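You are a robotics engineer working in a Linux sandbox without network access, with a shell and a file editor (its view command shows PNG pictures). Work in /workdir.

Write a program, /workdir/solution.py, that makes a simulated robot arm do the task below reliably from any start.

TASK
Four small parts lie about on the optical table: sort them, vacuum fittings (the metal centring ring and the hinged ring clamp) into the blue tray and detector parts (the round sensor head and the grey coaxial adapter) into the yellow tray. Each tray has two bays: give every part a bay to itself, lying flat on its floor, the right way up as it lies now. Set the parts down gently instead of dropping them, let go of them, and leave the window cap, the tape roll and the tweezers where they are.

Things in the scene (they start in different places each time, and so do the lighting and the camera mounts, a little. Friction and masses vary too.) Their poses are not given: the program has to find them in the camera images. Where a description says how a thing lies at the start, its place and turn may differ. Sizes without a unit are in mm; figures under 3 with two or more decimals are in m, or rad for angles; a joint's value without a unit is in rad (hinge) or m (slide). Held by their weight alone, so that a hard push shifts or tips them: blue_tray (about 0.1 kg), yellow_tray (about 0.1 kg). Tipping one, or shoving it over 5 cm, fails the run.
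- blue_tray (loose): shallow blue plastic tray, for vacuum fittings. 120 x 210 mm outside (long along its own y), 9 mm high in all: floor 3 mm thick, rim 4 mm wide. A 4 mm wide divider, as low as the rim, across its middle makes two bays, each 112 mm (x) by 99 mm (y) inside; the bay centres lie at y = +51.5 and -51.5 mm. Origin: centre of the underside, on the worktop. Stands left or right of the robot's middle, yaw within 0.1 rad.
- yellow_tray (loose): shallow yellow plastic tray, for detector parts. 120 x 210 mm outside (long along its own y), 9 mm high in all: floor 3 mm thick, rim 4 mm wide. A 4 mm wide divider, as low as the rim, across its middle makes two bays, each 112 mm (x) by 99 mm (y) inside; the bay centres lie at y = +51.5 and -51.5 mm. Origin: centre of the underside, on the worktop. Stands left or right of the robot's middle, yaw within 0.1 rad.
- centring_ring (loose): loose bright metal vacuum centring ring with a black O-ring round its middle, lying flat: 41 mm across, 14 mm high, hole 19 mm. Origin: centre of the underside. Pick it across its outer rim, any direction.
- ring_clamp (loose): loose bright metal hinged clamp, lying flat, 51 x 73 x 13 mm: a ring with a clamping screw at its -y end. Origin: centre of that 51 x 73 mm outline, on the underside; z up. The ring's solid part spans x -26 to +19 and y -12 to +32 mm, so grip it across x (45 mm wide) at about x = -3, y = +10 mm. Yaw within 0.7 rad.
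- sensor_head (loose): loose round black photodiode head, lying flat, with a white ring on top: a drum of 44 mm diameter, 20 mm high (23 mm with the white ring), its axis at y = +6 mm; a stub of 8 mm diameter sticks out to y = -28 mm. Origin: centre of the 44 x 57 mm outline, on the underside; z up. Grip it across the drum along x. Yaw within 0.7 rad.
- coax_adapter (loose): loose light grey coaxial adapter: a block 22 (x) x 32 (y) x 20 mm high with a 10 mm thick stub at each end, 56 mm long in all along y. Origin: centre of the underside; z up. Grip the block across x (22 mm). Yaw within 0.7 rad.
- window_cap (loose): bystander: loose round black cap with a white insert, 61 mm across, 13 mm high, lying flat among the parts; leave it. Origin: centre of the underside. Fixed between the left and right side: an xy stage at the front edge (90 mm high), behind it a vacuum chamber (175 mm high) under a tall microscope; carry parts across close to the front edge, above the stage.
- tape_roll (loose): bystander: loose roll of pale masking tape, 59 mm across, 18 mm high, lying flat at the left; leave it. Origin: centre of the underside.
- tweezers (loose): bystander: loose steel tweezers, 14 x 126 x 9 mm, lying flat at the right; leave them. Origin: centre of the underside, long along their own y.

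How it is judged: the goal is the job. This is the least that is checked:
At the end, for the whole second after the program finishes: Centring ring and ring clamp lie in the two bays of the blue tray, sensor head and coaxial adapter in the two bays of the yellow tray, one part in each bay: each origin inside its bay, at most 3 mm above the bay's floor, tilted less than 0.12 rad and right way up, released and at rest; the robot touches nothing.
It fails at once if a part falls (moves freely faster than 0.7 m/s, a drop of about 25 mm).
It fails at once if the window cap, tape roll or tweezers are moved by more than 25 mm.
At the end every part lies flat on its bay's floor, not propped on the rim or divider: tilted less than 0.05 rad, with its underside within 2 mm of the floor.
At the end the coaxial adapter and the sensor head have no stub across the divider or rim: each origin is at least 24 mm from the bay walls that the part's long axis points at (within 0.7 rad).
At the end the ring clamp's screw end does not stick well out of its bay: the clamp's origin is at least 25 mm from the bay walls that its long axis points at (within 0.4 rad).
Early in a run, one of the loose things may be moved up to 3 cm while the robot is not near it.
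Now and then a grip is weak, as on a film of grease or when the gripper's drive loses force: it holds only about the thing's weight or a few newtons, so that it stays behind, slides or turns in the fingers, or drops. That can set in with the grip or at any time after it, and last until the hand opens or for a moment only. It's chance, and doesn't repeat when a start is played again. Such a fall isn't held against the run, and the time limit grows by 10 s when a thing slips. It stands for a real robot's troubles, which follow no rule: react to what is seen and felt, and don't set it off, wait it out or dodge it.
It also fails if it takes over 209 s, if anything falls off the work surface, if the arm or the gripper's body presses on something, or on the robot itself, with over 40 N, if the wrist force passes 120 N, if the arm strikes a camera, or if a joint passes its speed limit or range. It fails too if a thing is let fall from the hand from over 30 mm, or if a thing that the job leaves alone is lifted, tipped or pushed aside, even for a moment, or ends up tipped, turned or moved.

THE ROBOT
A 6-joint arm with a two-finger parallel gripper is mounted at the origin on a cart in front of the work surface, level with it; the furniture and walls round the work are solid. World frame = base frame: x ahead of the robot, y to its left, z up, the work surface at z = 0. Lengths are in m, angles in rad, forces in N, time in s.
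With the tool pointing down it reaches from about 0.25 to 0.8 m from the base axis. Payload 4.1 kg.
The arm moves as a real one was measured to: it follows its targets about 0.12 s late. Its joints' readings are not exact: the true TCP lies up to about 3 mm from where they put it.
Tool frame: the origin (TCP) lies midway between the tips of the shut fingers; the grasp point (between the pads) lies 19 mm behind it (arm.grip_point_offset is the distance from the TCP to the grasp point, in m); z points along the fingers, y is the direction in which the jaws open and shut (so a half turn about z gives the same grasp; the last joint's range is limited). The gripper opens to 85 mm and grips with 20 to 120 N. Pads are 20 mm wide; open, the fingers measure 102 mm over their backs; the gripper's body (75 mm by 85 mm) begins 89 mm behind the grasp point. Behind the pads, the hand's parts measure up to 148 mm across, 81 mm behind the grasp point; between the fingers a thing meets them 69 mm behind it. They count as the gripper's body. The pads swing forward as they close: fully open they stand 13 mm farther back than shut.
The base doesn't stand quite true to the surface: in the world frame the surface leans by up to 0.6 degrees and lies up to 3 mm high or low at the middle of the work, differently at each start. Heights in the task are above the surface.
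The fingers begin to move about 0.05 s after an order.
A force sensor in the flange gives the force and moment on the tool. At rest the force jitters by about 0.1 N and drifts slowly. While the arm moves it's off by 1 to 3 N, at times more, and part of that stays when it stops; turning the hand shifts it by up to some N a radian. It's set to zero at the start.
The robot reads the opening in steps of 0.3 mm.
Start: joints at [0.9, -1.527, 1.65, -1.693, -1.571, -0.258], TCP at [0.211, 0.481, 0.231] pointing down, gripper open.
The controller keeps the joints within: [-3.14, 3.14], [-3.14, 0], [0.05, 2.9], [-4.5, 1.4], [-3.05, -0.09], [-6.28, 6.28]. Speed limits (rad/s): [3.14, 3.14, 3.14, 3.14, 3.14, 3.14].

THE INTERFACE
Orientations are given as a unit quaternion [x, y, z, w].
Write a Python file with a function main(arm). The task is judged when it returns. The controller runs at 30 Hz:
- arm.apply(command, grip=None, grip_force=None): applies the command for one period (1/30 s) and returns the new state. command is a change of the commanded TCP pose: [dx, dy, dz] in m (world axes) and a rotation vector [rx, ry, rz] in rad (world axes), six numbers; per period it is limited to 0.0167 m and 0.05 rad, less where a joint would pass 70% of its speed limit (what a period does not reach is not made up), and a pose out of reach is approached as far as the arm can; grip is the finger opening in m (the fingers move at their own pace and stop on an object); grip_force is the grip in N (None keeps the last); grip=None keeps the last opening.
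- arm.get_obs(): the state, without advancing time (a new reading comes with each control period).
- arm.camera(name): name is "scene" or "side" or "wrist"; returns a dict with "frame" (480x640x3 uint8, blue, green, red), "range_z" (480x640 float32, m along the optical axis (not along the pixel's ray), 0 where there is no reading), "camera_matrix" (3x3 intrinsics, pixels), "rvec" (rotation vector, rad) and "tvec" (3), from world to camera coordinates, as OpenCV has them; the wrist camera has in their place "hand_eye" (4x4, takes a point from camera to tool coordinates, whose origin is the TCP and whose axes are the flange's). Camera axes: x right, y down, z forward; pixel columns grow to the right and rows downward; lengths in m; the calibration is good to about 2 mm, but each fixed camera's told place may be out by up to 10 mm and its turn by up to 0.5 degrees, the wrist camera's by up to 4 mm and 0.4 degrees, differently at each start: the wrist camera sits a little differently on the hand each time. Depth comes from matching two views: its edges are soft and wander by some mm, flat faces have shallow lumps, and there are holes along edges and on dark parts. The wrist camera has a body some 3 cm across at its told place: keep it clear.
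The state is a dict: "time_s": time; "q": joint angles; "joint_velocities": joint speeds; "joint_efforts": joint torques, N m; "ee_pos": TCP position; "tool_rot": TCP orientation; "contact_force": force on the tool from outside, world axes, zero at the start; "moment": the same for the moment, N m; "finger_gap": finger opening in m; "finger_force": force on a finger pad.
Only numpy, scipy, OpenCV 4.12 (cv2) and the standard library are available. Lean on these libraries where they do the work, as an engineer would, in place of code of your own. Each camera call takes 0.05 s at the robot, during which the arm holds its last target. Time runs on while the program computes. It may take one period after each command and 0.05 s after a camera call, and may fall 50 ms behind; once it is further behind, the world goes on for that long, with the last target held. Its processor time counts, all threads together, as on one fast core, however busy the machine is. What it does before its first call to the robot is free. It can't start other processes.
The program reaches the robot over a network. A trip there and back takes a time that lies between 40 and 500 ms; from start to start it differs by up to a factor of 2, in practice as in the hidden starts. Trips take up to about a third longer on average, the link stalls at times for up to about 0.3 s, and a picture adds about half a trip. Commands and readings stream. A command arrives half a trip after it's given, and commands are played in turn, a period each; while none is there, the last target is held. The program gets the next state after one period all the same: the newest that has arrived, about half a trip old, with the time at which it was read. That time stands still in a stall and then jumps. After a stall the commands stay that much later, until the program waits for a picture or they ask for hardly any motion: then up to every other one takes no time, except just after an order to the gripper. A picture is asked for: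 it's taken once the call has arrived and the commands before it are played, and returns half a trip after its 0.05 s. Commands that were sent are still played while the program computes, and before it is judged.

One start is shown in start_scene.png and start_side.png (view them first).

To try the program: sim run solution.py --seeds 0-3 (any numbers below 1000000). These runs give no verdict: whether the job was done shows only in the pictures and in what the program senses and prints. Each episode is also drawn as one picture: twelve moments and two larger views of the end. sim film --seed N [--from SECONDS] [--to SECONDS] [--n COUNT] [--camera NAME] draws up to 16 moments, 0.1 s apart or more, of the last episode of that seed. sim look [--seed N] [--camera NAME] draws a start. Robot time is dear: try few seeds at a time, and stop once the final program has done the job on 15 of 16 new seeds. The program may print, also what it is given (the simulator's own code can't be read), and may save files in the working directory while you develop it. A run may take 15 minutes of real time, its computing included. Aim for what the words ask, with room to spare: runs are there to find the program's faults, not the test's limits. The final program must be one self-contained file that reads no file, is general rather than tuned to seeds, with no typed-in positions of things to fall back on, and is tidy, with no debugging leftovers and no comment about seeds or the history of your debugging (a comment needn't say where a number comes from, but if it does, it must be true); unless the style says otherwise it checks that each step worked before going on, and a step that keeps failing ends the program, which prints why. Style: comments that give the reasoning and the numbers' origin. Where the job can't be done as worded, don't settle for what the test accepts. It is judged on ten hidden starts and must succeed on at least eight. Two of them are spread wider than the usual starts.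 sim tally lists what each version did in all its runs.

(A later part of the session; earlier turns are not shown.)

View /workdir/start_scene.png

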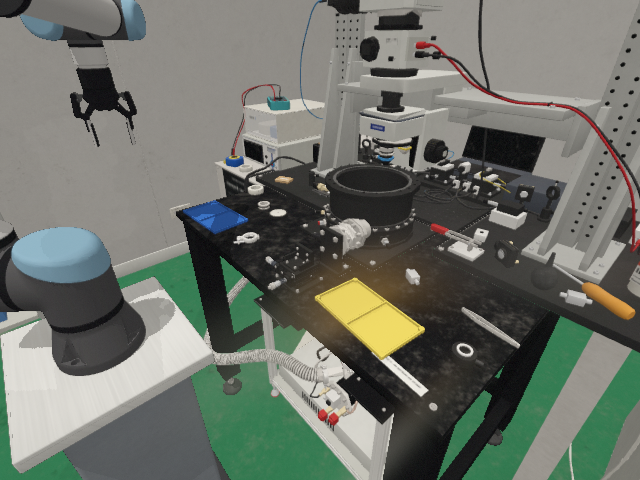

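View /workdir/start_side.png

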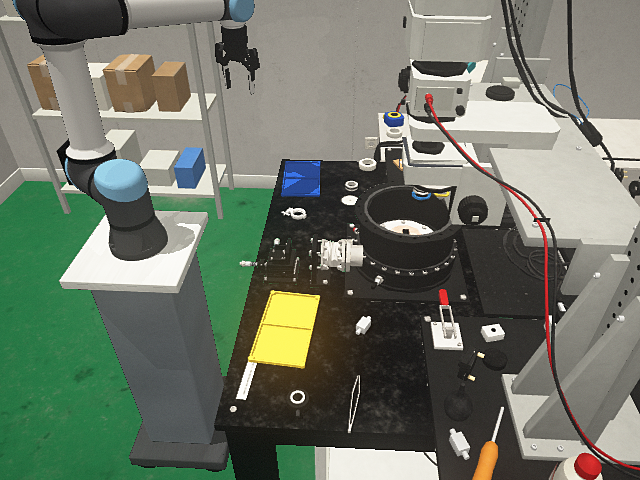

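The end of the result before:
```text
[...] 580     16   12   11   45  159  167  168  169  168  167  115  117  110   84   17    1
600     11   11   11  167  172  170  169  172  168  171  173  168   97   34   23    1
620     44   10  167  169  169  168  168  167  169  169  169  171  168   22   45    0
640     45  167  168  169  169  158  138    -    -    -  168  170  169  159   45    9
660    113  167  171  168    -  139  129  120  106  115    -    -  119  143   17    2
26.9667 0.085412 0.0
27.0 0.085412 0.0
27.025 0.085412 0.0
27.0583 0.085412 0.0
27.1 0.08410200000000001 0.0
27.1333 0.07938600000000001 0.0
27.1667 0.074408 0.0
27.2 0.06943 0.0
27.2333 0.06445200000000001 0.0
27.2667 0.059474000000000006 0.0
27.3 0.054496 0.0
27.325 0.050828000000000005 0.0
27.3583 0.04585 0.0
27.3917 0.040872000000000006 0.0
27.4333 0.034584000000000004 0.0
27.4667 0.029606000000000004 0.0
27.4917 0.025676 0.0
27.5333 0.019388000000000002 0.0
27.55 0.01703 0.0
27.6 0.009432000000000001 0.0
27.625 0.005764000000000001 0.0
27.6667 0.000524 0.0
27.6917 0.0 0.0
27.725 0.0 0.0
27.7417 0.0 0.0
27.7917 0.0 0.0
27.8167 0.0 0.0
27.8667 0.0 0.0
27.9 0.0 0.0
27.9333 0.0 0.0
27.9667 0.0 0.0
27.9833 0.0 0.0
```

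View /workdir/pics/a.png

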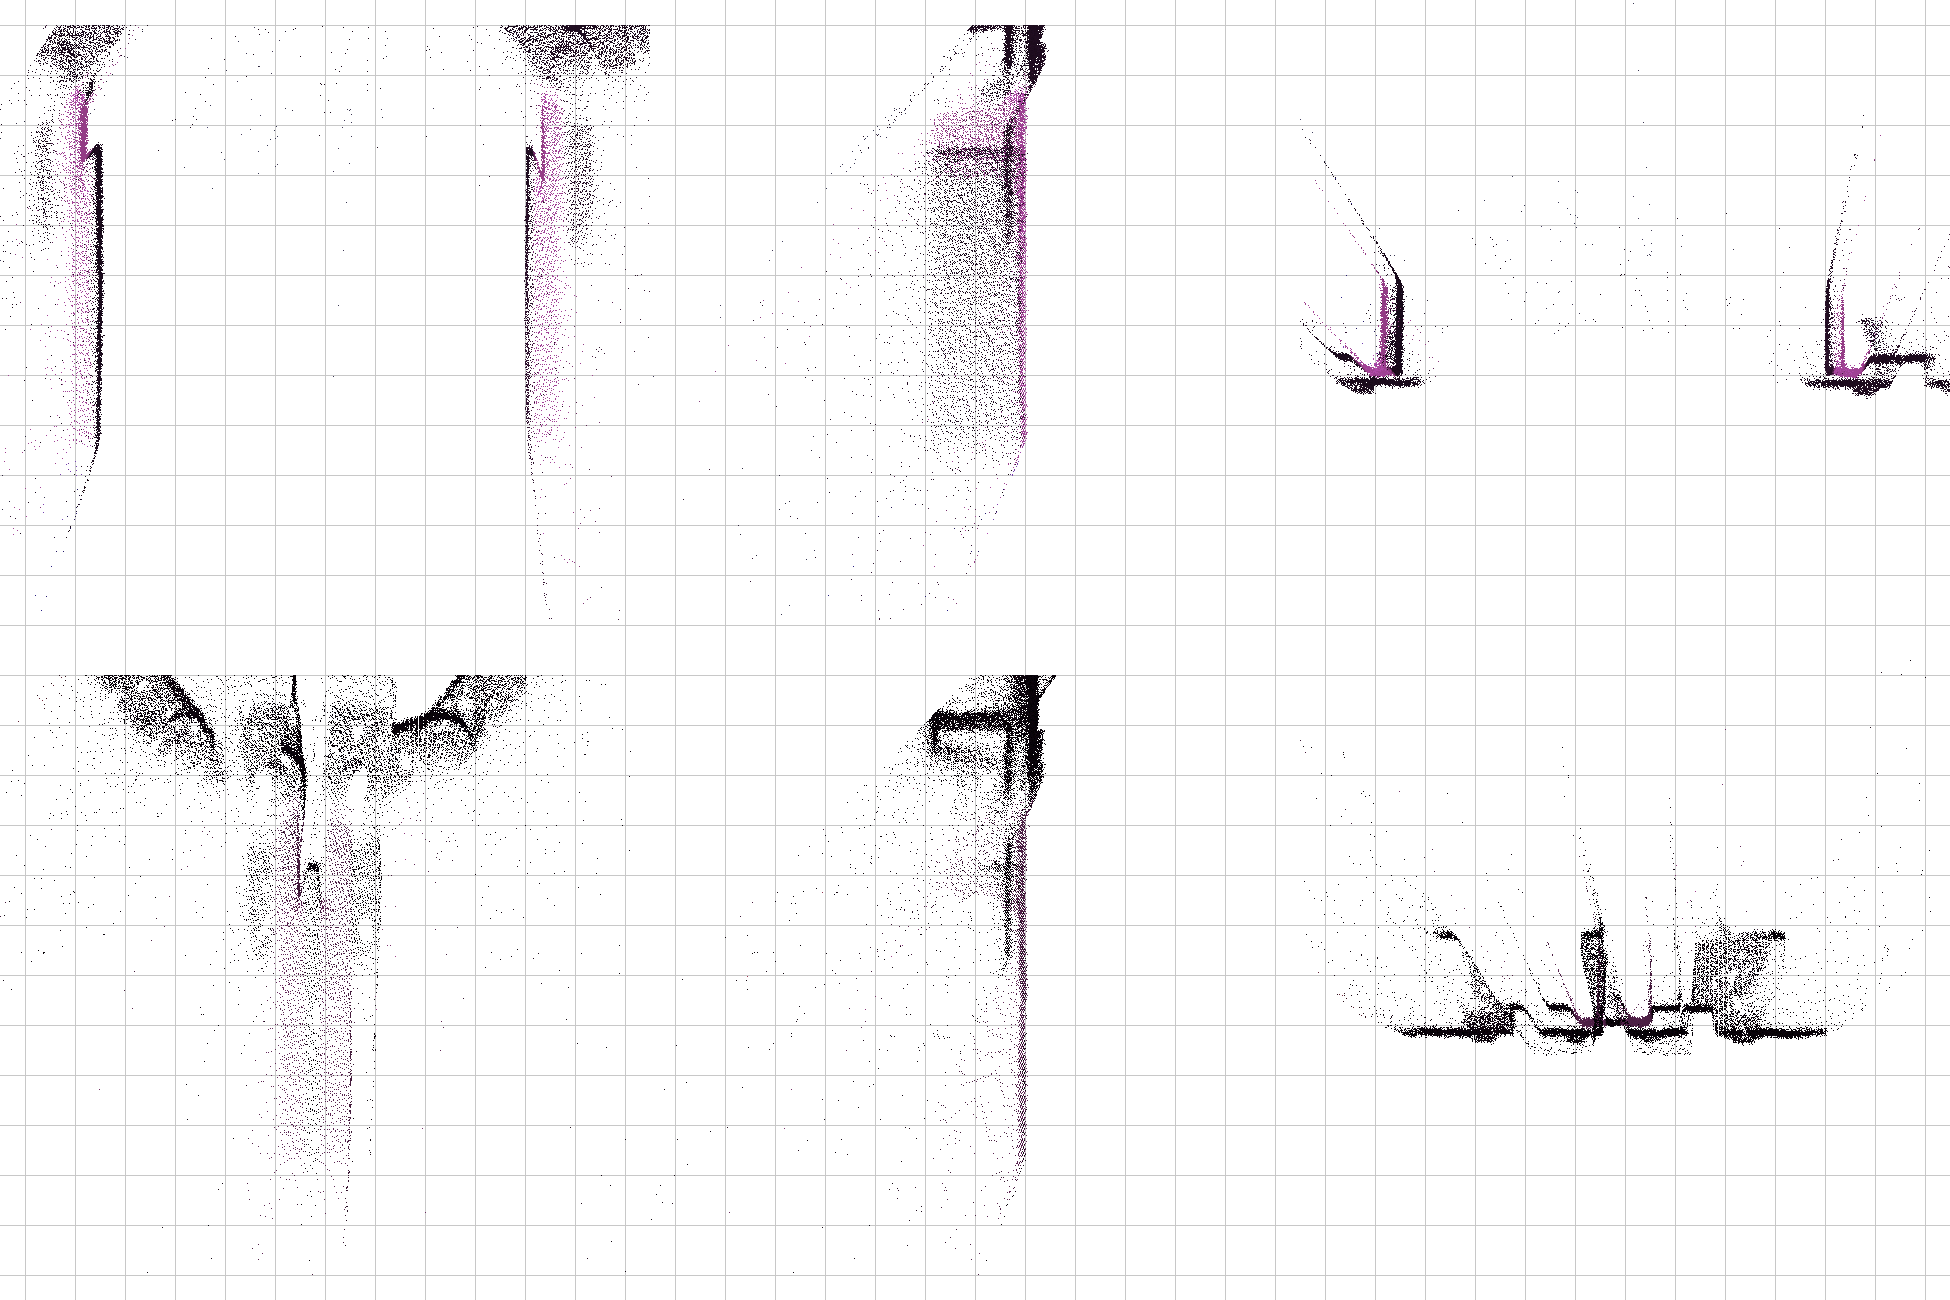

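```bash
cd /workdir; cat > solution.py <<'E'
"""Sort four small parts into the bays of two trays.

The parts are black or shiny on a black table and the exposure varies, so they are recognised
by shape: the wrist camera's depth is turned into a top-down height map and compared with a
height template of each part.  The trays are found the same way, from their colour.  Each part
is looked at again just before it is gripped, checked in the hand after the lift and above the
bay, set down by touch, and inspected where it lies.  What went wrong is simply done again.

Units are m, rad, N and s, except in the maps and templates, which are in mm.
A hand pose is (x, y, z, a): the tool points down and its jaws open along the heading a.
"""
from dataclasses import dataclass

import cv2
import numpy as np
from scipy import ndimage, optimize
from scipy.spatial.transform import Rotation

cv2.setNumThreads(1)  # All threads' time is charged, so more of them gain nothing.

DT = 1 / 30
TIME_LIMIT = 209.0

# ---- The fixed cell, as measured from camera depth --------------------------------------------
AREA_X, AREA_Y = (0.27, 0.76), (-0.60, 0.58)  # The table in front of the raised boards.
MIDDLE_Y = (-0.19, 0.05)  # The stage, chamber and microscope stand within this band.
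CROSSING_X = 0.40  # Over the stage, 70 mm short of the chamber's port, which is higher.
# Survey stops, 0.2 m up.  Each shows a strip 0.25 m wide, so that neighbours overlap by more
# than a part's length; they are closer in the middle, where tall things narrow the strip.
SURVEY = [(0.48, 0.39), (0.48, 0.23), (0.47, 0.08), (0.46, -0.04), (0.46, -0.16),
          (0.48, -0.31), (0.48, -0.46)]
SURVEY_Z = 0.20

# ---- The hand ---------------------------------------------------------------------------------
OPEN = 0.085
FINGER_THICKNESS = 0.0085  # (102 - 85) / 2 mm
PAD_HALF_WIDTH = 0.010
GRIP_FORCE = 50.0  # Far above the parts' weight, so that they don't turn in a sound grip.
TIP_CLEARANCE = 0.003  # Fingertips above the surface: leaves 10 mm of pad on the lowest part.
HOVER = 0.040  # Travel height: the tallest loose thing is 23 mm high.
# Headings in use.  They keep the camera off the microscope's side of the hand and the last
# joint (base angle - pi/2 - heading) within its range.
HEADINGS = (-0.9, 3.3)

# ---- The trays, from the task -----------------------------------------------------------------
FLOOR = 0.003
BAY_HALF = np.array([0.056, 0.0495])
BAY_Y = (0.0515, -0.0515)
TRAY_HUE = {"blue": (85, 120), "yellow": (18, 36)}  # OpenCV hue; overexposed blue turns cyan.

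MAX_TRIES = 5  # For each part.


class Retry(Exception):
    """A step did not work, but the hand is empty and the part can be tried again."""


class Failure(Exception):
    """The job cannot go on."""


def turn(angle):
    c, s = np.cos(angle), np.sin(angle)
    return np.array([[c, -s], [s, c]])


def tip_setback(gap):
    """How far the fingertips stand behind the TCP at an opening.

    The pads ride on an arc; 57 mm links starting 6 mm inward give the stated 13 mm at 85 mm.
    """
    return np.sqrt(0.057**2 - 0.006**2) - np.sqrt(0.057**2 - (gap / 2 - 0.006) ** 2)


# ==== Shapes ===================================================================================

class Shape:
    """A top-down template, 1 mm a cell, centred on its middle cell; rows are y, columns x."""

    def __init__(self, half, boxes=(), rings=(), border=5):
        """boxes are (x0, x1, y0, y1, value), rings (inner radius, outer radius, value)."""
        self.half = half
        self.y, self.x = np.mgrid[-half:half + 1, -half:half + 1].astype(np.float32)
        radius = np.hypot(self.x, self.y)
        self.sharp = np.zeros_like(radius)
        for x0, x1, y0, y1, value in boxes:
            self.sharp[(self.x >= x0) & (self.x <= x1) & (self.y >= y0) & (self.y <= y1)] = value
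        for inner, outer, value in rings:
            self.sharp[(radius >= inner) & (radius <= outer)] = value
        solid = self.sharp > 0
        self.cells = np.c_[self.x[solid], self.y[solid]] / 1000
        self.image = cv2.GaussianBlur(self.sharp, (0, 0), 1.0)  # Depth edges are soft.
        # Only the thing itself and a border of free surface are compared, not its neighbours.
        outside = ndimage.distance_transform_edt(~ndimage.binary_fill_holes(solid))
        self.weight = (outside <= border).astype(np.float32)


@dataclass(eq=False)
class Part:
    name: str
    tray: str
    shape: Shape  # Heights, centred on the point to grip.
    width: float  # Between the pads.
    top: float  # Height of the main top face, in mm.
    origin: tuple  # Centre of the outline, seen from the point to grip.
    yaws: np.ndarray  # Turns to try when searching; symmetry shortens the list.
    grip_turns: tuple  # Grip directions that work, from the part's x, the best first.


FULL_TURN = np.radians(np.arange(0, 360, 15))
# Main sizes are from the task; the details (lugs, wing nut, the ring's bore) from depth pictures.
# The clamp comes first because its ring alone would pass for the centring ring.
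PARTS = [
    Part("ring clamp", "blue",
         Shape(58, boxes=[(-14, 29, -35, -30, 9), (15, 22, -47, -18, 8.5), (6, 16, -37, -27, 11),
                          (-8, 6, -37, -20, 11.5), (-6, 6, 20, 27, 12.5)], rings=[(14, 22, 13)]),
         0.045, 13, (0.0035, -0.010), FULL_TURN, (0, -0.2, 0.2)),
    Part("sensor head", "yellow",
         Shape(42, boxes=[(-4, 4, -34, -20, 14)], rings=[(0, 22, 20), (10, 14, 23)]),
         0.044, 20, (0, -0.006), FULL_TURN, (0, -0.3, 0.3, -0.6, 0.6)),
    Part("coaxial adapter", "yellow",
         Shape(36, boxes=[(-5, 5, -28, 28, 15), (-11, 11, -16, 16, 20)]),
         0.022, 20, (0, 0), FULL_TURN[:12], (0,)),
    Part("centring ring", "blue", Shape(28, rings=[(13, 20.5, 14)]),
         0.041, 14, (0, 0), FULL_TURN[:1], tuple(np.radians([0, 20, -20, 40, -40, 60, -60, 90]))),
]
# A tray's template is 1 on its floor and 1.5 on its rim and divider.
TRAY = Shape(136, boxes=[(-60, 60, -105, 105, 1.5), (-56, 56, -101, -3, 1), (-56, 56, 3, 101, 1)],
             border=10)
TRAY_YAWS = np.arange(-0.30, 0.31, 0.06)  # Three times the stated range, in case one is nudged.


@dataclass
class Fit:
    """Where a shape was found."""
    xy: np.ndarray
    yaw: float
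    score: float  # Correlation with the template.
    seen: float  # Share of the template that was in view.
    base: float = 0.0  # Parts only: the underside's height at xy...
    lowest: float = 0.0  # ...and at its lowest point,
    tilt: float = 0.0  # and its slope.

    def to_world(self, points):
        return self.xy + np.asarray(points) @ turn(self.yaw).T

    def to_local(self, points):
        return (np.asarray(points) - self.xy) @ turn(self.yaw)

    @property
    def merit(self):
        return self.score + 0.2 * self.seen


# ==== Vision ===================================================================================

class Map:
    """Values of scattered points, averaged on a 1 mm grid; rows are y, columns x."""

    def __init__(self, xy, values, centre, reach):
        self.corner = np.asarray(centre) - reach
        columns, rows = (np.broadcast_to(reach, 2) * 1000).astype(int) * 2
        ij = np.rint((xy - self.corner) * 1000).astype(int)
        inside = (ij >= 0).all(1) & (ij < (columns, rows)).all(1)
        cell = ij[inside, 1] * columns + ij[inside, 0]
        # A slight blur of sums and counts bridges the cells that no pixel fell in.
        count, total = (
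            cv2.GaussianBlur(np.bincount(cell, w, rows * columns).reshape(rows, columns)
                             .astype(np.float32), (5, 5), 0.8) for w in (None, values[inside]))
        self.known = (count > 0.03).astype(np.float32)
        self.image = self.known * total / np.maximum(count, 1e-6)

    def cut(self, shape, xy, yaw):
        """The map and its known cells, resampled onto a shape's grid at a pose."""
        rotation = turn(yaw)
        shift = (xy - self.corner) * 1000 - rotation @ (shape.half, shape.half)
        image, known = (cv2.warpAffine(m, np.c_[rotation, shift], shape.image.shape,
                                       flags=cv2.INTER_LINEAR | cv2.WARP_INVERSE_MAP)
                        for m in (self.image, self.known))
        return image / np.maximum(known, 1e-3), known

    def erase(self, shape, fit):
        """Flatten a recognised thing, so that it isn't taken for another one as well."""
        mask = np.zeros(self.image.shape, np.uint8)
        outline = np.rint((fit.to_world(shape.cells) - self.corner) * 1000).astype(np.int32)
        cv2.fillConvexPoly(mask, cv2.convexHull(outline), 1)
        self.image[cv2.dilate(mask, np.ones((5, 5), np.uint8)) > 0] = 0

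    def search(self, shape, yaws, min_seen):
        """The best pose anywhere in the map: first on a 2 mm grid, then refined.

        This is normalised correlation over just the cells that are both in the template and in
        view; OpenCV can mask only the template, so its sums are put together here.
        """
        pad = shape.half // 2
        image, known = (np.pad(m[::2, ::2], pad) for m in (self.image, self.known))
        squares = image**2
        noise = (0.1 * shape.sharp.max()) ** 2  # Keeps flat, empty table from correlating.
        best = (-2, None, None)
        for yaw in yaws:
            rotation = turn(yaw) / 2
            warp = np.c_[rotation, pad - rotation @ (shape.half, shape.half)]
            t, w = (cv2.warpAffine(m, warp, (2 * pad + 1,) * 2) for m in (shape.image, shape.weight))
            n, st, stt, sh, sht, shh = (
                cv2.matchTemplate(a, b, cv2.TM_CCORR) for a, b in
                ((known, w), (known, w * t), (known, w * t * t), (image, w), (image, w * t), (squares, w)))
            seen = n / w.sum()
            n = np.maximum(n, 1)
            spread = (stt - st**2 / n + noise) * (shh - sh**2 / n + noise * n)
            score = (sht - sh * st / n) / np.sqrt(np.maximum(spread, 1e-6))
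            merit = np.where(seen >= min_seen, score + 0.2 * seen, -1)
            _, value, _, cell = cv2.minMaxLoc(merit)
            if value > best[0]:
                best = (value, self.corner + np.array(cell) * 0.002, yaw)
        return self.refine(shape, *best[1:], free_yaw=len(yaws) > 1)

    def refine(self, shape, xy, yaw, free_yaw=True):
        def fit(step):  # A step is 1 mm or 0.02 rad.
            pose = xy + step[:2] / 1000, yaw + free_yaw * step[2] * 0.02
            image, known = self.cut(shape, *pose)
            w = known * shape.weight
            n = max(w.sum(), 1)
            h, t = (m - (w * m).sum() / n for m in (image, shape.image))
            score = (w * h * t).sum() / np.sqrt((w * h * h).sum() * (w * t * t).sum() + 1)
            return Fit(*pose, float(score), float(n / shape.weight.sum()))

        result = optimize.minimize(
            lambda step: -fit(step).score, np.zeros(3), method="Nelder-Mead",
            options=dict(initial_simplex=np.r_[np.zeros((1, 3)), 2 * np.eye(3)], xatol=0.1,
                         fatol=1e-3, maxfev=120))
        return fit(result.x)

    def measure_underside(self, part, fit):
        """Fill in a fit's heights from a plane through the part's top face."""
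        shape = part.shape
        image, known = self.cut(shape, fit.xy, fit.yaw)
        face = ndimage.binary_erosion(shape.sharp == part.top, iterations=2) & (known > 0.9)
        if face.sum() < 30:
            fit.score = 0.0
            return
        basis = np.c_[shape.x[face], shape.y[face], np.ones(face.sum())]
        plane = optimize.least_squares(lambda p: basis @ p - image[face],
                                       (0, 0, np.median(image[face])), loss="cauchy", f_scale=0.7).x
        fit.base = (plane[2] - part.top) / 1000
        fit.lowest = fit.base + (shape.cells @ plane[:2]).min()
        fit.tilt = float(np.hypot(*plane[:2]))


def tool_points(picture):
    """Every pixel of a wrist picture as a point in the tool frame, and which ones are valid."""
    raw = picture["range_z"]
    depth = cv2.medianBlur(raw, 3)  # Removes stray readings.
    k, hand_eye = picture["camera_matrix"], picture["hand_eye"]
    v, u = np.indices(depth.shape, dtype=np.float32)
    camera = np.dstack([(u - k[0, 2]) / k[0, 0] * depth, (v - k[1, 2]) / k[1, 1] * depth, depth])
    return cv2.transform(camera.astype(np.float32), hand_eye[:3]), depth > 0


def mount_correction(picture):
    """The shift that puts the open fingers, as the camera sees them, where they really are.

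    The camera's told place may be 4 mm and 0.4 degrees out, which is more than the fingertips'
    clearance.  Near the fingers, where it matters, both errors amount to one shift.
    """
    points, valid = tool_points(picture)
    x, y, z = points[valid & (points[..., 2] < 0) & (points[..., 2] > -0.06)].T
    found = []
    for side in (1, -1):
        pad = (abs(x) < 0.004) & (abs(side * y - OPEN / 2) < 0.008) & (z < -0.028)
        if pad.sum() < 30:
            return None
        inner = np.median(y[pad])
        edge = (abs(side * (y - inner) - 0.0035) < 0.002) & (abs(x - PAD_HALF_WIDTH) < 0.008)
        if edge.sum() < 30:
            return None
        front = np.median(x[edge & (z < -0.028)])
        tip = np.percentile(z[edge & (abs(x - front) < 0.0008)], 99)
        found.append((front, inner, tip))
    # The soft depth edge leaves the visible face ending 4 mm short of the true tip (set by
    # touching the table).
    return np.array([PAD_HALF_WIDTH, 0, -tip_setback(OPEN) - 0.004]) - np.mean(found, axis=0)


class View:
    """One wrist picture, as world points with their height above the table."""

    def __init__(self, picture, state, correction):
        tool, valid = tool_points(picture)
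        tool += correction.astype(np.float32)
        rotation = Rotation.from_quat(state["tool_rot"]).as_matrix()
        world = cv2.transform(tool, np.c_[rotation, state["ee_pos"]])
        x, y, z = cv2.split(tool)
        fingers = (z < 0.003) & (abs(x) < 0.016) & (abs(y) > state["finger_gap"] / 2 - 0.001)
        hand = valid & (abs(x) < 0.06) & (abs(y) < 0.09) & (fingers | (z < -0.04))
        # Pixels beside the hand's outline float between it and the table.
        valid &= cv2.dilate(hand.astype(np.uint8), np.ones((7, 7), np.uint8)) == 0
        valid &= cv2.inRange(world, (AREA_X[0], AREA_Y[0], -0.02), (AREA_X[1], AREA_Y[1], 0.3)) > 0
        # Rows above the fingertips hold nothing of the hand at all.
        hand_rows = np.flatnonzero(hand.sum(axis=1) > 5)
        clear = np.indices(valid.shape)[0] < (hand_rows[0] - 10 if len(hand_rows) else 0)

        hsv = cv2.cvtColor(picture["frame"], cv2.COLOR_BGR2HSV)
        # The brightness limit leaves out the glow that a tray casts on the black table.
        self.colour = {name: cv2.inRange(hsv, (low, 70, 85), (high, 255, 255))[valid] > 0
                       for name, (low, high) in TRAY_HUE.items()}
        self.on_tray = self.colour["blue"] | self.colour["yellow"]
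        self.xy, self.z, self.clear = world[valid][:, :2], world[valid][:, 2], clear[valid]
        self.plane = self.fit_table()
        self.height = self.z - self.table_z(self.xy)

    def fit_table(self):
        """The table's plane.  Fitting it in each picture cancels the arm's own position error."""
        bare = np.flatnonzero(~self.on_tray & (abs(self.z) < 0.015))[::10]
        if len(bare) < 300:
            raise Failure("the wrist camera does not see the table")
        basis, z = np.c_[self.xy[bare], np.ones(len(bare))], self.z[bare]
        # Start from the low points, since everything else stands on the table.
        plane = np.array([0, 0, np.percentile(z, 25)])
        for band in (0.004, 0.003, 0.002, 0.0015, 0.0015):
            near = abs(z - basis @ plane) < band
            plane = np.linalg.lstsq(basis[near], z[near], rcond=None)[0]
        return plane

    def table_z(self, xy):
        return np.asarray(xy) @ self.plane[:2] + self.plane[2]

    def window(self, centre, reach):
        if centre is not None:
            return centre, reach
        low, high = self.xy.min(axis=0), self.xy.max(axis=0)
        return (low + high) / 2, (high - low) / 2

    def find_parts(self, centre=None, reach=None):
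        """The parts in the whole picture, or in a window of it."""
        # Rims are pressed down to floor level, so that a part on a tray stands free too.
        height = np.where(self.on_tray, np.minimum(self.height, FLOOR), self.height)
        relief = Map(self.xy, np.clip(height * 1000, -2, 50), *self.window(centre, reach))
        found = {}
        for part in PARTS:
            fit = relief.search(part.shape, part.yaws, min_seen=0.8)
            relief.measure_underside(part, fit)
            # A dropped part may rest on a rim or on the chamber's 11 mm base plate.
            if fit.score > 0.86 and fit.seen > 0.75 and -0.003 < fit.base < 0.014:
                found[part] = fit
                relief.erase(part.shape, fit)
        return found

    def find_tray(self, name):
        coloured = self.colour[name] & (self.height < 0.012)
        if coloured.sum() < 3000:
            return None
        usable = coloured | (self.height < 0.006)  # Whatever is higher may hide the tray.
        value = coloured * (1 + 0.5 * np.clip((self.height - FLOOR) / 0.006, 0, 1))
        image = Map(self.xy[usable], value[usable], np.median(self.xy[coloured], axis=0), (0.11, 0.19))
        fit = image.search(TRAY, TRAY_YAWS, min_seen=0.35)
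        return fit if fit.score > 0.8 and fit.seen > 0.3 else None

    def find_held(self, part, expected):
        """The held part, which is all that hangs near the fingertips' height."""
        near = self.height > expected.base - 0.010
        outline = Map(self.xy, near * float(part.top), expected.xy, 0.08)
        fit = outline.refine(part.shape, expected.xy, expected.yaw, free_yaw=len(part.yaws) > 1)
        Map(self.xy, self.height * 1000, expected.xy, 0.08).measure_underside(part, fit)
        return fit if fit.score > 0.6 else None

    def tall_points(self):
        """Tops of what stands higher than any loose thing, one for each 10 mm square."""
        tall = self.clear & (self.height > 0.028)
        cells, index, counts = np.unique(np.rint(self.xy[tall] * 100) @ (1, 1j),
                                         return_inverse=True, return_counts=True)
        tops = np.zeros(len(cells))
        np.maximum.at(tops, index, self.z[tall])
        return np.c_[cells.real / 100, cells.imag / 100, tops][counts >= 12]


# ==== Motion ===================================================================================

class Hand:
    """Keeps the commanded pose.  Readings come late, so moves are planned from that."""

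    def __init__(self, arm):
        self.arm = arm
        self.state = arm.get_obs()
        self.pose = np.r_[self.state["ee_pos"], 0.0]
        self.pose = self.reported_pose()
        self.obstacles = np.zeros((0, 3))

    def reported_pose(self):
        jaw = Rotation.from_quat(self.state["tool_rot"]).as_matrix()[:2, 1] @ turn(self.pose[3])
        return np.r_[self.state["ee_pos"], self.pose[3] + np.arctan2(jaw[1], jaw[0])]

    def step(self, pose=None, **grip):
        change = np.zeros(4) if pose is None else pose - self.pose
        self.state = self.arm.apply([*change[:3], 0, 0, change[3]], **grip)
        self.pose = self.pose + change

    def arrived(self):
        error = abs(self.reported_pose() - self.pose)
        return error[:3].max() < 0.0003 and error[3] < 0.002

    def settle(self):
        """Wait for the arm to arrive, making up anything that the controller cut off."""
        for _ in range(3):
            for _ in range(45):  # Longer than the worst trip, stall and lag together.
                self.step()
                if self.arrived():
                    return
            goal, self.pose = self.pose, self.reported_pose()
            self.line(goal)
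        raise Failure(f"the arm does not reach {np.round(self.pose, 3)}")

    def picture(self):
        """A wrist picture taken at rest, so that the pose that goes with it is known."""
        for _ in range(6):  # The arm trails its commands by 0.12 s.
            self.step()
        picture = self.arm.camera("wrist")
        self.step()
        if not self.arrived():
            self.settle()
            picture = self.arm.camera("wrist")
        return picture

    def follow(self, poses, abort=None):
        """Play poses, one a period, smoothed over half a second.  False if abort() cut it short."""
        window = np.hanning(17)[1:-1]
        window /= window.sum()
        poses = np.r_[np.tile(self.pose, (7, 1)), poses, np.tile(poses[-1], (7, 1))]
        for pose in ndimage.convolve1d(poses, window, axis=0, mode="nearest"):
            previous = self.pose
            self.step(pose)
            if abort and abort():
                velocity = pose - previous
                for share in np.linspace(0.8, 0, 5):
                    self.step(self.pose + share * velocity)
                return False
        return True

    def ramp(self, start, goal, speed):
        # 1.1 rad/s plus the base's swing stays below the 2.2 rad/s at which commands are cut.
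        seconds = max(np.linalg.norm((goal - start)[:3]) / speed, abs(goal[3] - start[3]) / 1.1)
        return np.linspace(start, goal, int(seconds / DT) + 2)[1:]

    def line(self, goal, speed=0.1, abort=None):
        return self.follow(self.ramp(self.pose, np.asarray(goal, float), speed), abort)

    def vertical(self, z, speed=0.1, abort=None):
        return self.line([*self.pose[:2], z, self.pose[3]], speed, abort)

    def lowest_safe_z(self, xy, heading, reach=0.06):
        """The lowest TCP height that clears the fixed obstacles by 15 mm.

        reach is the radius kept free at fingertip level; the default covers any carried part.
        """
        along, ahead = ((self.obstacles[:, :2] - xy) @ turn(heading)).T
        radius = np.hypot(along, ahead)
        # How far above the TCP the hand begins over each obstacle, its outline 10 mm oversize.
        above = np.select(
            [radius < reach,
             (abs(along) < 0.085) & (abs(ahead) < 0.035),  # Knuckles.
             radius < 0.07,  # Body.
             (radius < 0.10) | (np.hypot(along - 0.019, ahead - 0.085) < 0.04)],  # Wrist, camera.
            [0.0, 0.06, 0.10, 0.165], np.inf)
        return np.max(self.obstacles[:, 2] - above + 0.015, initial=-np.inf)

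    def travel(self, xy, z, heading, speed=0.25, abort=None):
        """Go to a pose, staying as low as is safe: a part that slips then has little way to fall."""
        corners = [self.pose[:2]]
        start_y = self.pose[1]
        for y in sorted(MIDDLE_Y, reverse=bool(start_y > xy[1])):
            if min(start_y, xy[1]) < y < max(start_y, xy[1]):
                corners.append((CROSSING_X, y))
        if len(corners) == 2:  # Only one end is in the middle band, so there is nothing to cross.
            corners.pop()
        corners = np.array(corners + [xy])
        way = np.r_[0, np.cumsum(np.linalg.norm(np.diff(corners, axis=0), axis=1) + 1e-6)]
        headings = np.interp(way, way[[0, -1]], (self.pose[3], heading))
        stops = np.c_[corners, np.zeros(len(way)), headings]
        path = np.concatenate([stops[:1]] + [self.ramp(a, b, speed) for a, b in zip(stops, stops[1:])])

        need = np.array([max(self.lowest_safe_z(p[:2], p[3]), HOVER) for p in path])
        need = ndimage.maximum_filter1d(need, 7)  # Smoothing must not cut into the clearance.
        z = max(z, need[-1])
        need[0], need[-1] = max(need[0], self.pose[2]), z
        # Climb and sink at a limited rate, waiting at the ends if there is no room to do so.
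        rate = 0.2 * DT
        ticks = np.arange(len(path))
        path[:, 2] = (need - rate * abs(ticks[:, None] - ticks)).max(axis=1)
        rise = self.ramp(self.pose, path[0], 0.2)
        if path[0, 2] > self.pose[2] + 0.015:  # Get clear before moving sideways.
            rise = np.r_[rise, np.tile(path[0], (6, 1))]
        return self.follow(np.r_[rise, path, self.ramp(path[-1], np.r_[xy, z, heading], 0.2)], abort)

    def touch_down(self, lowest_z, threshold):
        """Sink until something pushes back.  False if nothing did by lowest_z.

        Contact is about 20 N/mm stiff and news of it takes up to 0.9 s.  The target is kept at
        most 0.6 mm below the last reported height, which bounds the overshoot to some 12 N
        however slow the link is.
        """
        self.settle()
        forces = []
        for _ in range(4):
            self.step()
            forces.append(self.state["contact_force"][2])
        rest = np.mean(forces)
        deadline = self.state["time_s"] + 20
        while self.state["contact_force"][2] - rest < threshold:
            reported = self.state["ee_pos"][2]
            if reported < lowest_z or self.state["time_s"] > deadline:
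                return False
            z = max(self.pose[2] - 0.004 * DT, min(reported - 0.0006, self.pose[2]))
            self.step(np.r_[self.pose[:2], z, self.pose[3]])
        self.step(np.r_[self.pose[:2], self.state["ee_pos"][2], self.pose[3]])  # Ease off.
        return True

    def grip(self):
        """Close the fingers and return the opening at which they stopped."""
        for opening in np.arange(self.state["finger_gap"], 0, -0.06 * DT):  # Slowly: no knock.
            self.step(grip=opening, grip_force=GRIP_FORCE)
            if self.state["finger_force"] > 5:
                break
        self.step(grip=0.0)
        readings = []
        for _ in range(60):
            self.step()
            readings.append((self.state["time_s"], self.state["finger_gap"]))
            # Judged by the readings' own clock, since a stalled link also repeats the opening.
            still = [t for t, gap in readings if abs(gap - self.state["finger_gap"]) < 0.0004]
            if still[-1] - still[0] > 0.2:
                break
        return self.state["finger_gap"]

    def open(self, opening):
        self.step(grip=opening)
        for _ in range(75):
            self.step()
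            if abs(self.state["finger_gap"] - opening) < 0.002:
                return
        raise Failure("the fingers do not open")


# ==== The job ==================================================================================

def headings_like(angle, period):
    """The usable headings that differ from an angle by whole periods."""
    first = HEADINGS[0] + (angle - HEADINGS[0]) % period
    return np.arange(first, HEADINGS[1], period)


@dataclass
class Hold:
    """A gripped part."""
    part: Part
    gap: float
    yaw: float  # The part's, less the hand's heading.
    drop: float  # Its underside below the TCP.


class Sorter:
    def __init__(self, arm):
        self.hand = Hand(arm)
        self.correction = None
        self.parts = {}
        self.trays = {}

    def say(self, text):
        print(f"[{self.hand.state['time_s']:5.1f} s] {text}")

    # ---- Looking ----

    def look(self):
        picture = self.hand.picture()
        if self.correction is None:
            self.correction = mount_correction(picture)
            if self.correction is None or not abs(self.correction).max() < 0.010:
                raise Failure("the wrist camera does not show the open fingers where they should be")
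        return View(picture, self.hand.state, self.correction)

    def survey(self, wanted=None):
        """Look over the table: all of it at first, later only until a wanted part turns up."""
        hand = self.hand
        stops = SURVEY
        if wanted:
            stops = sorted(SURVEY, key=lambda stop: abs(stop[1] + 0.04 - hand.pose[1]))
        for stop in stops:
            hand.travel(stop, SURVEY_Z, 0.0, speed=0.3)
            view = self.look()
            found = view.find_parts()
            if wanted:
                if self.accept(wanted, found):
                    return
                continue
            hand.obstacles = np.r_[hand.obstacles, view.tall_points()]
            trays = {name: view.find_tray(name) for name in TRAY_HUE}
            for known, new in ((self.parts, found), (self.trays, trays)):
                for key, fit in new.items():
                    if fit and (key not in known or fit.merit > known[key].merit):
                        known[key] = fit
        if wanted:
            raise Failure(f"the {wanted.name} is nowhere to be seen on the table")
        for name in TRAY_HUE:
            if name not in self.trays:
                raise Failure(f"the {name} tray is nowhere to be seen")

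    def accept(self, part, found):
        """Take a sighting as the part's place, unless it fits another part at that spot better."""
        fit = found.get(part)
        if fit is None or any(
                other is not part and other not in found and known.score > fit.score
                and np.linalg.norm(known.xy - fit.xy) < 0.012 for other, known in self.parts.items()):
            return False
        self.parts[part] = fit
        return True

    def update_tray(self, view, name):
        fit = view.find_tray(name)
        if fit:
            self.trays[name] = fit
        return fit

    def inspect(self, part, xy, heading):
        """Look closely for a part near xy; the view, or None if it isn't there.

        The hand stands back 45 mm, so that the camera is almost above and the fingers hide nothing.
        """
        self.hand.step(grip=OPEN)
        self.hand.travel(xy - turn(heading) @ (0, 0.045), 0.06, heading)
        view = self.look()
        return view if self.accept(part, view.find_parts(xy, 0.11)) else None

    # ---- Bays ----

    def bay_margin(self, part, tray, bay_y):
        """For each point of a part, how far inside a bay's walls it lies (negative: outside)."""
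        points = self.trays[tray].to_local(self.parts[part].to_world(part.shape.cells))
        return (BAY_HALF - abs(points - (0, bay_y))).min(axis=1)

    def free_bays(self, part):
        return [bay_y for bay_y in BAY_Y
                if not any(other is not part and self.bay_margin(other, part.tray, bay_y).max() > 0.002
                           for other in self.parts)]

    def is_sorted(self, part):
        """Clear of the walls of a bay of its own, and flat on the floor as far as depth can tell."""
        fit = self.parts.get(part)
        return (fit is not None and fit.tilt < 0.08 and abs(fit.base - FLOOR) < 0.0025
                and any(self.bay_margin(part, part.tray, bay_y).min() > 0.004
                        for bay_y in self.free_bays(part)))

    # ---- Picking ----

    def plan_grip(self, part, view=None):
        """The heading and opening that leave the fingers most room.

        Without a view only the fixed obstacles count.
        """
        fit, hand = self.parts[part], self.hand
        others = np.zeros((0, 2))
        if view is not None:
            near = (view.height > max(fit.base, 0) + 0.0045) & (abs(view.xy - fit.xy) < 0.08).all(axis=1)
            standing = Map(view.xy, near.astype(float), fit.xy, 0.08)
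            standing.erase(part.shape, fit)
            solid = ndimage.binary_opening(standing.image > 0.5, np.ones((2, 2)))
            others = standing.corner + np.argwhere(solid)[:, ::-1] / 1000
        options = []
        for rank, offset in enumerate(part.grip_turns):
            for heading in headings_like(fit.yaw + offset, np.pi):
                along, ahead = abs((others - fit.xy) @ turn(heading)).T
                for play in (0.010, 0.008, 0.006, 0.004):  # Between each pad and the part.
                    back = part.width / 2 + play + FINGER_THICKNESS
                    if hand.lowest_safe_z(fit.xy, heading, back + 0.008) > fit.base + 0.01:
                        continue
                    room = np.min(np.maximum(along - back, ahead - PAD_HALF_WIDTH)
                                  [along > part.width / 2], initial=0.008)
                    # Room counts most; the best direction and a short turn settle the rest.
                    merit = (min(room, play) + 0.1 * play - 0.0002 * rank
                             - 0.0003 * abs(heading - hand.pose[3]))
                    options.append((merit, room, heading, part.width + 2 * play))
        if not options or max(options)[1] < 0:
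            raise Retry("there is no room for the fingers beside it")
        return max(options)[2:]

    def pick(self, part):
        """Grip a part and lift it to hover height."""
        hand = self.hand
        if part not in self.parts:
            self.survey(part)
        # Look afresh, as it may have been moved, and with the hand turned as it will grip.
        for _ in range(3):
            heading, _ = self.plan_grip(part)
            view = self.inspect(part, self.parts[part].xy, heading)
            if view:
                break
            del self.parts[part]
            self.survey(part)
        else:
            raise Retry("it is not where the survey saw it")
        fit = self.parts[part]
        heading, opening = self.plan_grip(part, view)
        # Depth is least sure of a part's own height, so one on the table is taken to be on it.
        surface = view.table_z(fit.xy) + (fit.base if fit.base > 0.0018 else 0.0)
        z = surface + TIP_CLEARANCE - tip_setback(part.width)

        hand.step(grip=opening)
        hand.travel(fit.xy, HOVER, heading)
        hand.settle()
        rest = hand.state["contact_force"][2]

        def blocked():
            return hand.state["contact_force"][2] - rest > 8  # Motion alone gives up to 3 N.

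        if not hand.vertical(z, 0.04, blocked) or blocked():
            hand.vertical(HOVER)
            raise Retry("the fingers met something on the way down")
        gap = hand.grip()
        if abs(gap - part.width) > 0.005:
            self.let_go(max(opening, min(gap + 0.012, OPEN)))
            raise Retry(f"the fingers closed to {gap * 1000:.0f} mm")
        hold = Hold(part, gap, fit.yaw - heading, z - surface)

        hand.vertical(surface + HOVER, 0.08)
        view, held, shifted = self.check_hold(hold)
        if shifted:  # Not fit to be carried: put it back and grip it anew.
            self.set_down(hold, held, view, surface)
            raise Retry("it shifted in the fingers")
        return hold

    def lost(self, hold):
        return self.hand.state["finger_gap"] < hold.gap - 0.012

    def check_hold(self, hold):
        """A view, the held part's fit in it (None if unclear) and whether it has shifted."""
        hand = self.hand
        view = self.look()
        if self.lost(hold):
            raise self.dropped(hold)
        xy = hand.pose[:2]
        expected = Fit(xy, hand.pose[3] + hold.yaw, 1, 1, hand.pose[2] - hold.drop - view.table_z(xy))
        held = view.find_held(hold.part, expected)
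        shifted = (held is None or held.base < expected.base - 0.003 or held.tilt > 0.12
                   or np.linalg.norm(held.xy - xy) > 0.006)
        return view, held, shifted

    def dropped(self, hold):
        """Note a lost part as lying under the hand, where the next look for it will start."""
        self.parts[hold.part] = Fit(self.hand.pose[:2], self.hand.pose[3] + hold.yaw, 0, 0)
        return Retry("it slipped out of the fingers")

    # ---- Placing ----

    def let_go(self, opening):
        self.hand.open(opening)
        self.hand.vertical(self.hand.pose[2] + 0.03)

    def set_down(self, hold, held, view, surface):
        """Lower a part onto a surface by touch and let go of it there."""
        hand = self.hand
        hang = hold.drop + 0.020  # If it can't be made out: as low as it could possibly hang.
        if held is not None:
            hang = max(hold.drop, hand.pose[2] - view.table_z(held.xy) - held.lowest)
        hand.vertical(surface + hang + 0.0025, 0.05)
        # A part that hangs askew is pressed flat, which takes a little more force than a touch.
        askew = held is None or held.tilt > 0.12
        if askew:
            hand.step(grip_force=20)
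        # Even an empty hand would have touched by the time the TCP is 5 mm under the surface.
        if not hand.touch_down(surface - 0.005, 10 if askew else 2.5):
            raise Failure(f"the {hold.part.name} found no surface to rest on")
        self.let_go(min(hold.gap + 0.014, OPEN))

    def place(self, hold):
        hand, part = self.hand, hold.part
        tray = self.trays[part.tray]
        bay_y = min(self.free_bays(part),
                    key=lambda y: np.linalg.norm(tray.to_world((0, y)) - hand.pose[:2]))
        # Square to the bay, whichever way is nearest: even the clamp has 13 mm to spare all round.
        heading = hand.pose[3]
        if len(part.yaws) > 1:
            heading = min(headings_like(tray.yaw - hold.yaw, np.pi / 2), key=lambda a: abs(a - heading))
        origin = turn(heading + hold.yaw) @ part.origin
        if not hand.travel(tray.to_world((0, bay_y)) - origin, HOVER, heading, 0.22,
                           lambda: self.lost(hold)):
            raise self.dropped(hold)

        # The tray may have been moved since the survey, and the part in the fingers.
        view, held, shifted = self.check_hold(hold)
        tray = self.update_tray(view, part.tray) or tray
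        if shifted:
            self.say(f"the {part.name} has shifted in the fingers")
        if held is not None:
            origin = held.to_world(part.origin) - hand.pose[:2]
        centre = tray.to_world((0, bay_y))
        if np.linalg.norm(centre - origin - hand.pose[:2]) > 0.001:
            hand.line([*(centre - origin), *hand.pose[2:]])
        self.set_down(hold, held, view, view.table_z(centre) + FLOOR)
        self.parts[part] = Fit(hand.pose[:2], heading + hold.yaw, 0, 0)

        view = self.inspect(part, hand.pose[:2], heading)
        if view is None:
            raise Retry("it is not where it was set down")
        self.update_tray(view, part.tray)
        if not self.is_sorted(part):
            raise Retry("it does not lie flat and free in its bay")

    # ---- Sequence ----

    def next_part(self, left):
        """The nearest part that has a bay to go to."""
        ready = [part for part in left if self.free_bays(part)]
        if not ready:
            raise Failure("the remaining parts have no free bay")
        return min(ready, key=lambda part: np.linalg.norm(self.parts[part].xy - self.hand.pose[:2])
                   if part in self.parts else np.inf)

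    def run(self):
        self.survey()
        tries = dict.fromkeys(PARTS, 0)
        while left := [part for part in PARTS if not self.is_sorted(part)]:
            part = self.next_part(left)
            tries[part] += 1
            if tries[part] > MAX_TRIES:
                raise Failure(f"the {part.name} failed {MAX_TRIES} times")
            try:
                self.place(self.pick(part))
                self.say(f"the {part.name} is in the {part.tray} tray")
            except Retry as reason:
                self.say(f"the {part.name} needs another try: {reason}")
        self.say("all four parts are sorted")


def main(arm):
    sorter = Sorter(arm)
    try:
        sorter.run()
    except Failure as reason:
        sorter.say(f"stopped: {reason}")
E
cat > dev/off1.py <<'E'
import sys,pickle,time;sys.path.insert(0,'/workdir')
import numpy as np, solution as S
np.set_printoptions(precision=4,suppress=True)
d=pickle.load(open('data/p1_1.pkl','rb'))
for s in d['shots'][:12]: print(S.mount_correction(s)*1000)
c=S.mount_correction(d['shots'][0])
for i,s in enumerate(d['shots']):
    t=time.process_time();v=S.View(s,s['obs'],c);t1=time.process_time();f=v.find_parts();t2=time.process_time()
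    tr={n:v.find_tray(n) for n in S.TRAY_HUE};t3=time.process_time();tp=v.tall_points()
    print(i,'t %.2f %.2f %.2f'%(t1-t,t2-t1,t3-t2),v.plane,v.table_z((.355,.43)),len(tp))
    for k,x in [(p.name,x) for p,x in f.items()]+list(tr.items()):
        if x: print('   %-16s'%k,x.xy,'yaw %.2f sc %.3f seen %.2f base %.1f low %.1f tilt %.3f'%(x.yaw,x.score,x.seen,x.base*1e3,x.lowest*1e3,x.tilt))
E
OPENBLAS_NUM_THREADS=1 python3 dev/off1.py
```

```text
[ 0.5288  2.4073 -1.1567]
[ 0.492   2.2999 -0.7009]
[ 0.5084  2.322  -1.3978]
[ 0.6202  2.3804 -1.2756]
[ 0.6133  2.335  -0.3289]
[ 0.5793  2.3276 -0.8258]
[ 0.5077  2.3225 -0.7697]
[ 0.4825  2.3886 -1.9141]
[ 0.4938  2.2427 -0.8437]
[ 0.5591  2.2901 -1.2739]
[ 0.5773  2.3286 -0.8725]
[ 0.5564  2.3612 -1.945 ]
0 t 0.06 0.80 0.21 [-0.0092 -0.0018  0.0064] 0.002329149791478186 28
   ring clamp       [0.5009 0.429 ] yaw 0.95 sc 0.933 seen 1.00 base -1.1 low -1.2 tilt 0.004
   coaxial adapter  [0.5375 0.2833] yaw -0.09 sc 0.873 seen 0.82 base 1.2 low -2.0 tilt 0.171
   yellow           [0.4307 0.2284] yaw -0.01 sc 0.930 seen 1.00 base 0.0 low 0.0 tilt 0.000
1 t 0.06 0.92 0.22 [-0.0092 -0.0019  0.0057] 0.0016493146690739514 7
   sensor head      [0.5435 0.2868] yaw 5.93 sc 0.977 seen 1.00 base -0.0 low -0.2 tilt 0.008
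   yellow           [0.4284 0.2291] yaw -0.01 sc 0.965 seen 0.99 base 0.0 low 0.0 tilt 0.000
2 t 0.06 1.00 0.21 [-0.0092 -0.0022  0.0053] 0.0010616215530166173 73
   yellow           [0.4271 0.2304] yaw -0.01 sc 0.895 seen 0.64 base 0.0 low 0.0 tilt 0.000
3 t 0.04 0.94 0.21 [-0.0097 -0.0026  0.0049] 0.00036699936575609535 296
   blue             [ 0.4105 -0.3755] yaw 0.10 sc 0.972 seen 0.52 base 0.0 low 0.0 tilt 0.000
4 t 0.05 0.89 0.22 [-0.0098 -0.0029  0.0052] 0.0004391187261444064 106
   centring ring    [ 0.5412 -0.3343] yaw 0.00 sc 0.956 seen 0.94 base -0.5 low -0.7 tilt 0.008
   blue             [ 0.4087 -0.3765] yaw 0.10 sc 0.813 seen 0.96 base 0.0 low 0.0 tilt 0.000
5 t 0.05 0.57 0.15 [-0.0098 -0.0031  0.0053] 0.00047457266781912155 0
   coaxial adapter  [ 0.5409 -0.4141] yaw 2.41 sc 0.973 seen 1.00 base -0.2 low -0.4 tilt 0.007
   centring ring    [ 0.5394 -0.3328] yaw 0.00 sc 0.980 seen 1.00 base -0.6 low -0.7 tilt 0.004
6 t 0.04 0.44 0.17 [-0.0097 -0.0031  0.0059] 0.0011177700009290205 0
   coaxial adapter  [ 0.5404 -0.415 ] yaw 2.43 sc 0.970 seen 1.00 base -0.1 low -0.2 tilt 0.012
   centring ring    [ 0.5389 -0.3335] yaw 0.00 sc 0.966 seen 1.00 base -0.3 low -0.4 tilt 0.002
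   blue             [ 0.4078 -0.3773] yaw 0.10 sc 0.949 seen 0.70 base 0.0 low 0.0 tilt 0.000
7 t 0.05 0.40 0.16 [-0.0098 -0.003   0.0059] 0.0011458701226500136 4
   coaxial adapter  [ 0.5416 -0.4163] yaw 2.44 sc 0.897 seen 1.00 base -0.1 low -0.4 tilt 0.015
   centring ring    [ 0.5401 -0.3352] yaw 0.00 sc 0.947 seen 1.00 base -0.4 low -0.4 tilt 0.002
   blue             [ 0.4088 -0.3757] yaw 0.10 sc 0.965 seen 0.61 base 0.0 low 0.0 tilt 0.000
8 t 0.04 0.46 0.23 [-0.0091 -0.0022  0.0062] 0.0020314459701846494 0
   yellow           [0.4276 0.2285] yaw -0.01 sc 0.957 seen 0.70 base 0.0 low 0.0 tilt 0.000
9 t 0.05 0.57 0.24 [-0.0091 -0.0017  0.0066] 0.0025872311061944262 0
   sensor head      [0.5432 0.2854] yaw 5.95 sc 0.952 seen 1.00 base 0.1 low 0.0 tilt 0.002
   yellow           [0.429  0.2285] yaw -0.00 sc 0.922 seen 0.80 base 0.0 low 0.0 tilt 0.000
10 t 0.05 0.57 0.29 [-0.0091 -0.0018  0.0071] 0.0030905153856652058 8
   ring clamp       [0.5007 0.4286] yaw 0.95 sc 0.948 seen 1.00 base -0.9 low -1.0 tilt 0.003
   sensor head      [0.5451 0.2843] yaw 5.92 sc 0.917 seen 0.99 base 0.1 low -0.4 tilt 0.015
   yellow           [0.4313 0.2293] yaw -0.00 sc 0.959 seen 0.32 base 0.0 low 0.0 tilt 0.000
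11 t 0.06 0.43 0.16 [-0.005   0.0005  0.0037] 0.0021370877813888392 0
   ring clamp       [0.5    0.4306] yaw 0.95 sc 0.912 seen 1.00 base -1.5 low -1.7 tilt 0.005
   sensor head      [0.5446 0.2874] yaw 5.93 sc 0.959 seen 1.00 base 0.1 low -0.1 tilt 0.012
   yellow           [0.4303 0.231 ] yaw -0.01 sc 0.960 seen 0.82 base 0.0 low 0.0 tilt 0.000
12 t 0.04 0.39 0.16 [-0.0049  0.0005  0.0036] 0.0021183626561429346 0
   sensor head      [0.5447 0.2875] yaw 5.93 sc 0.957 seen 1.00 base 0.1 low -0.1 tilt 0.011
   yellow           [0.4302 0.2309] yaw -0.01 sc 0.956 seen 0.82 base 0.0 low 0.0 tilt 0.000
```

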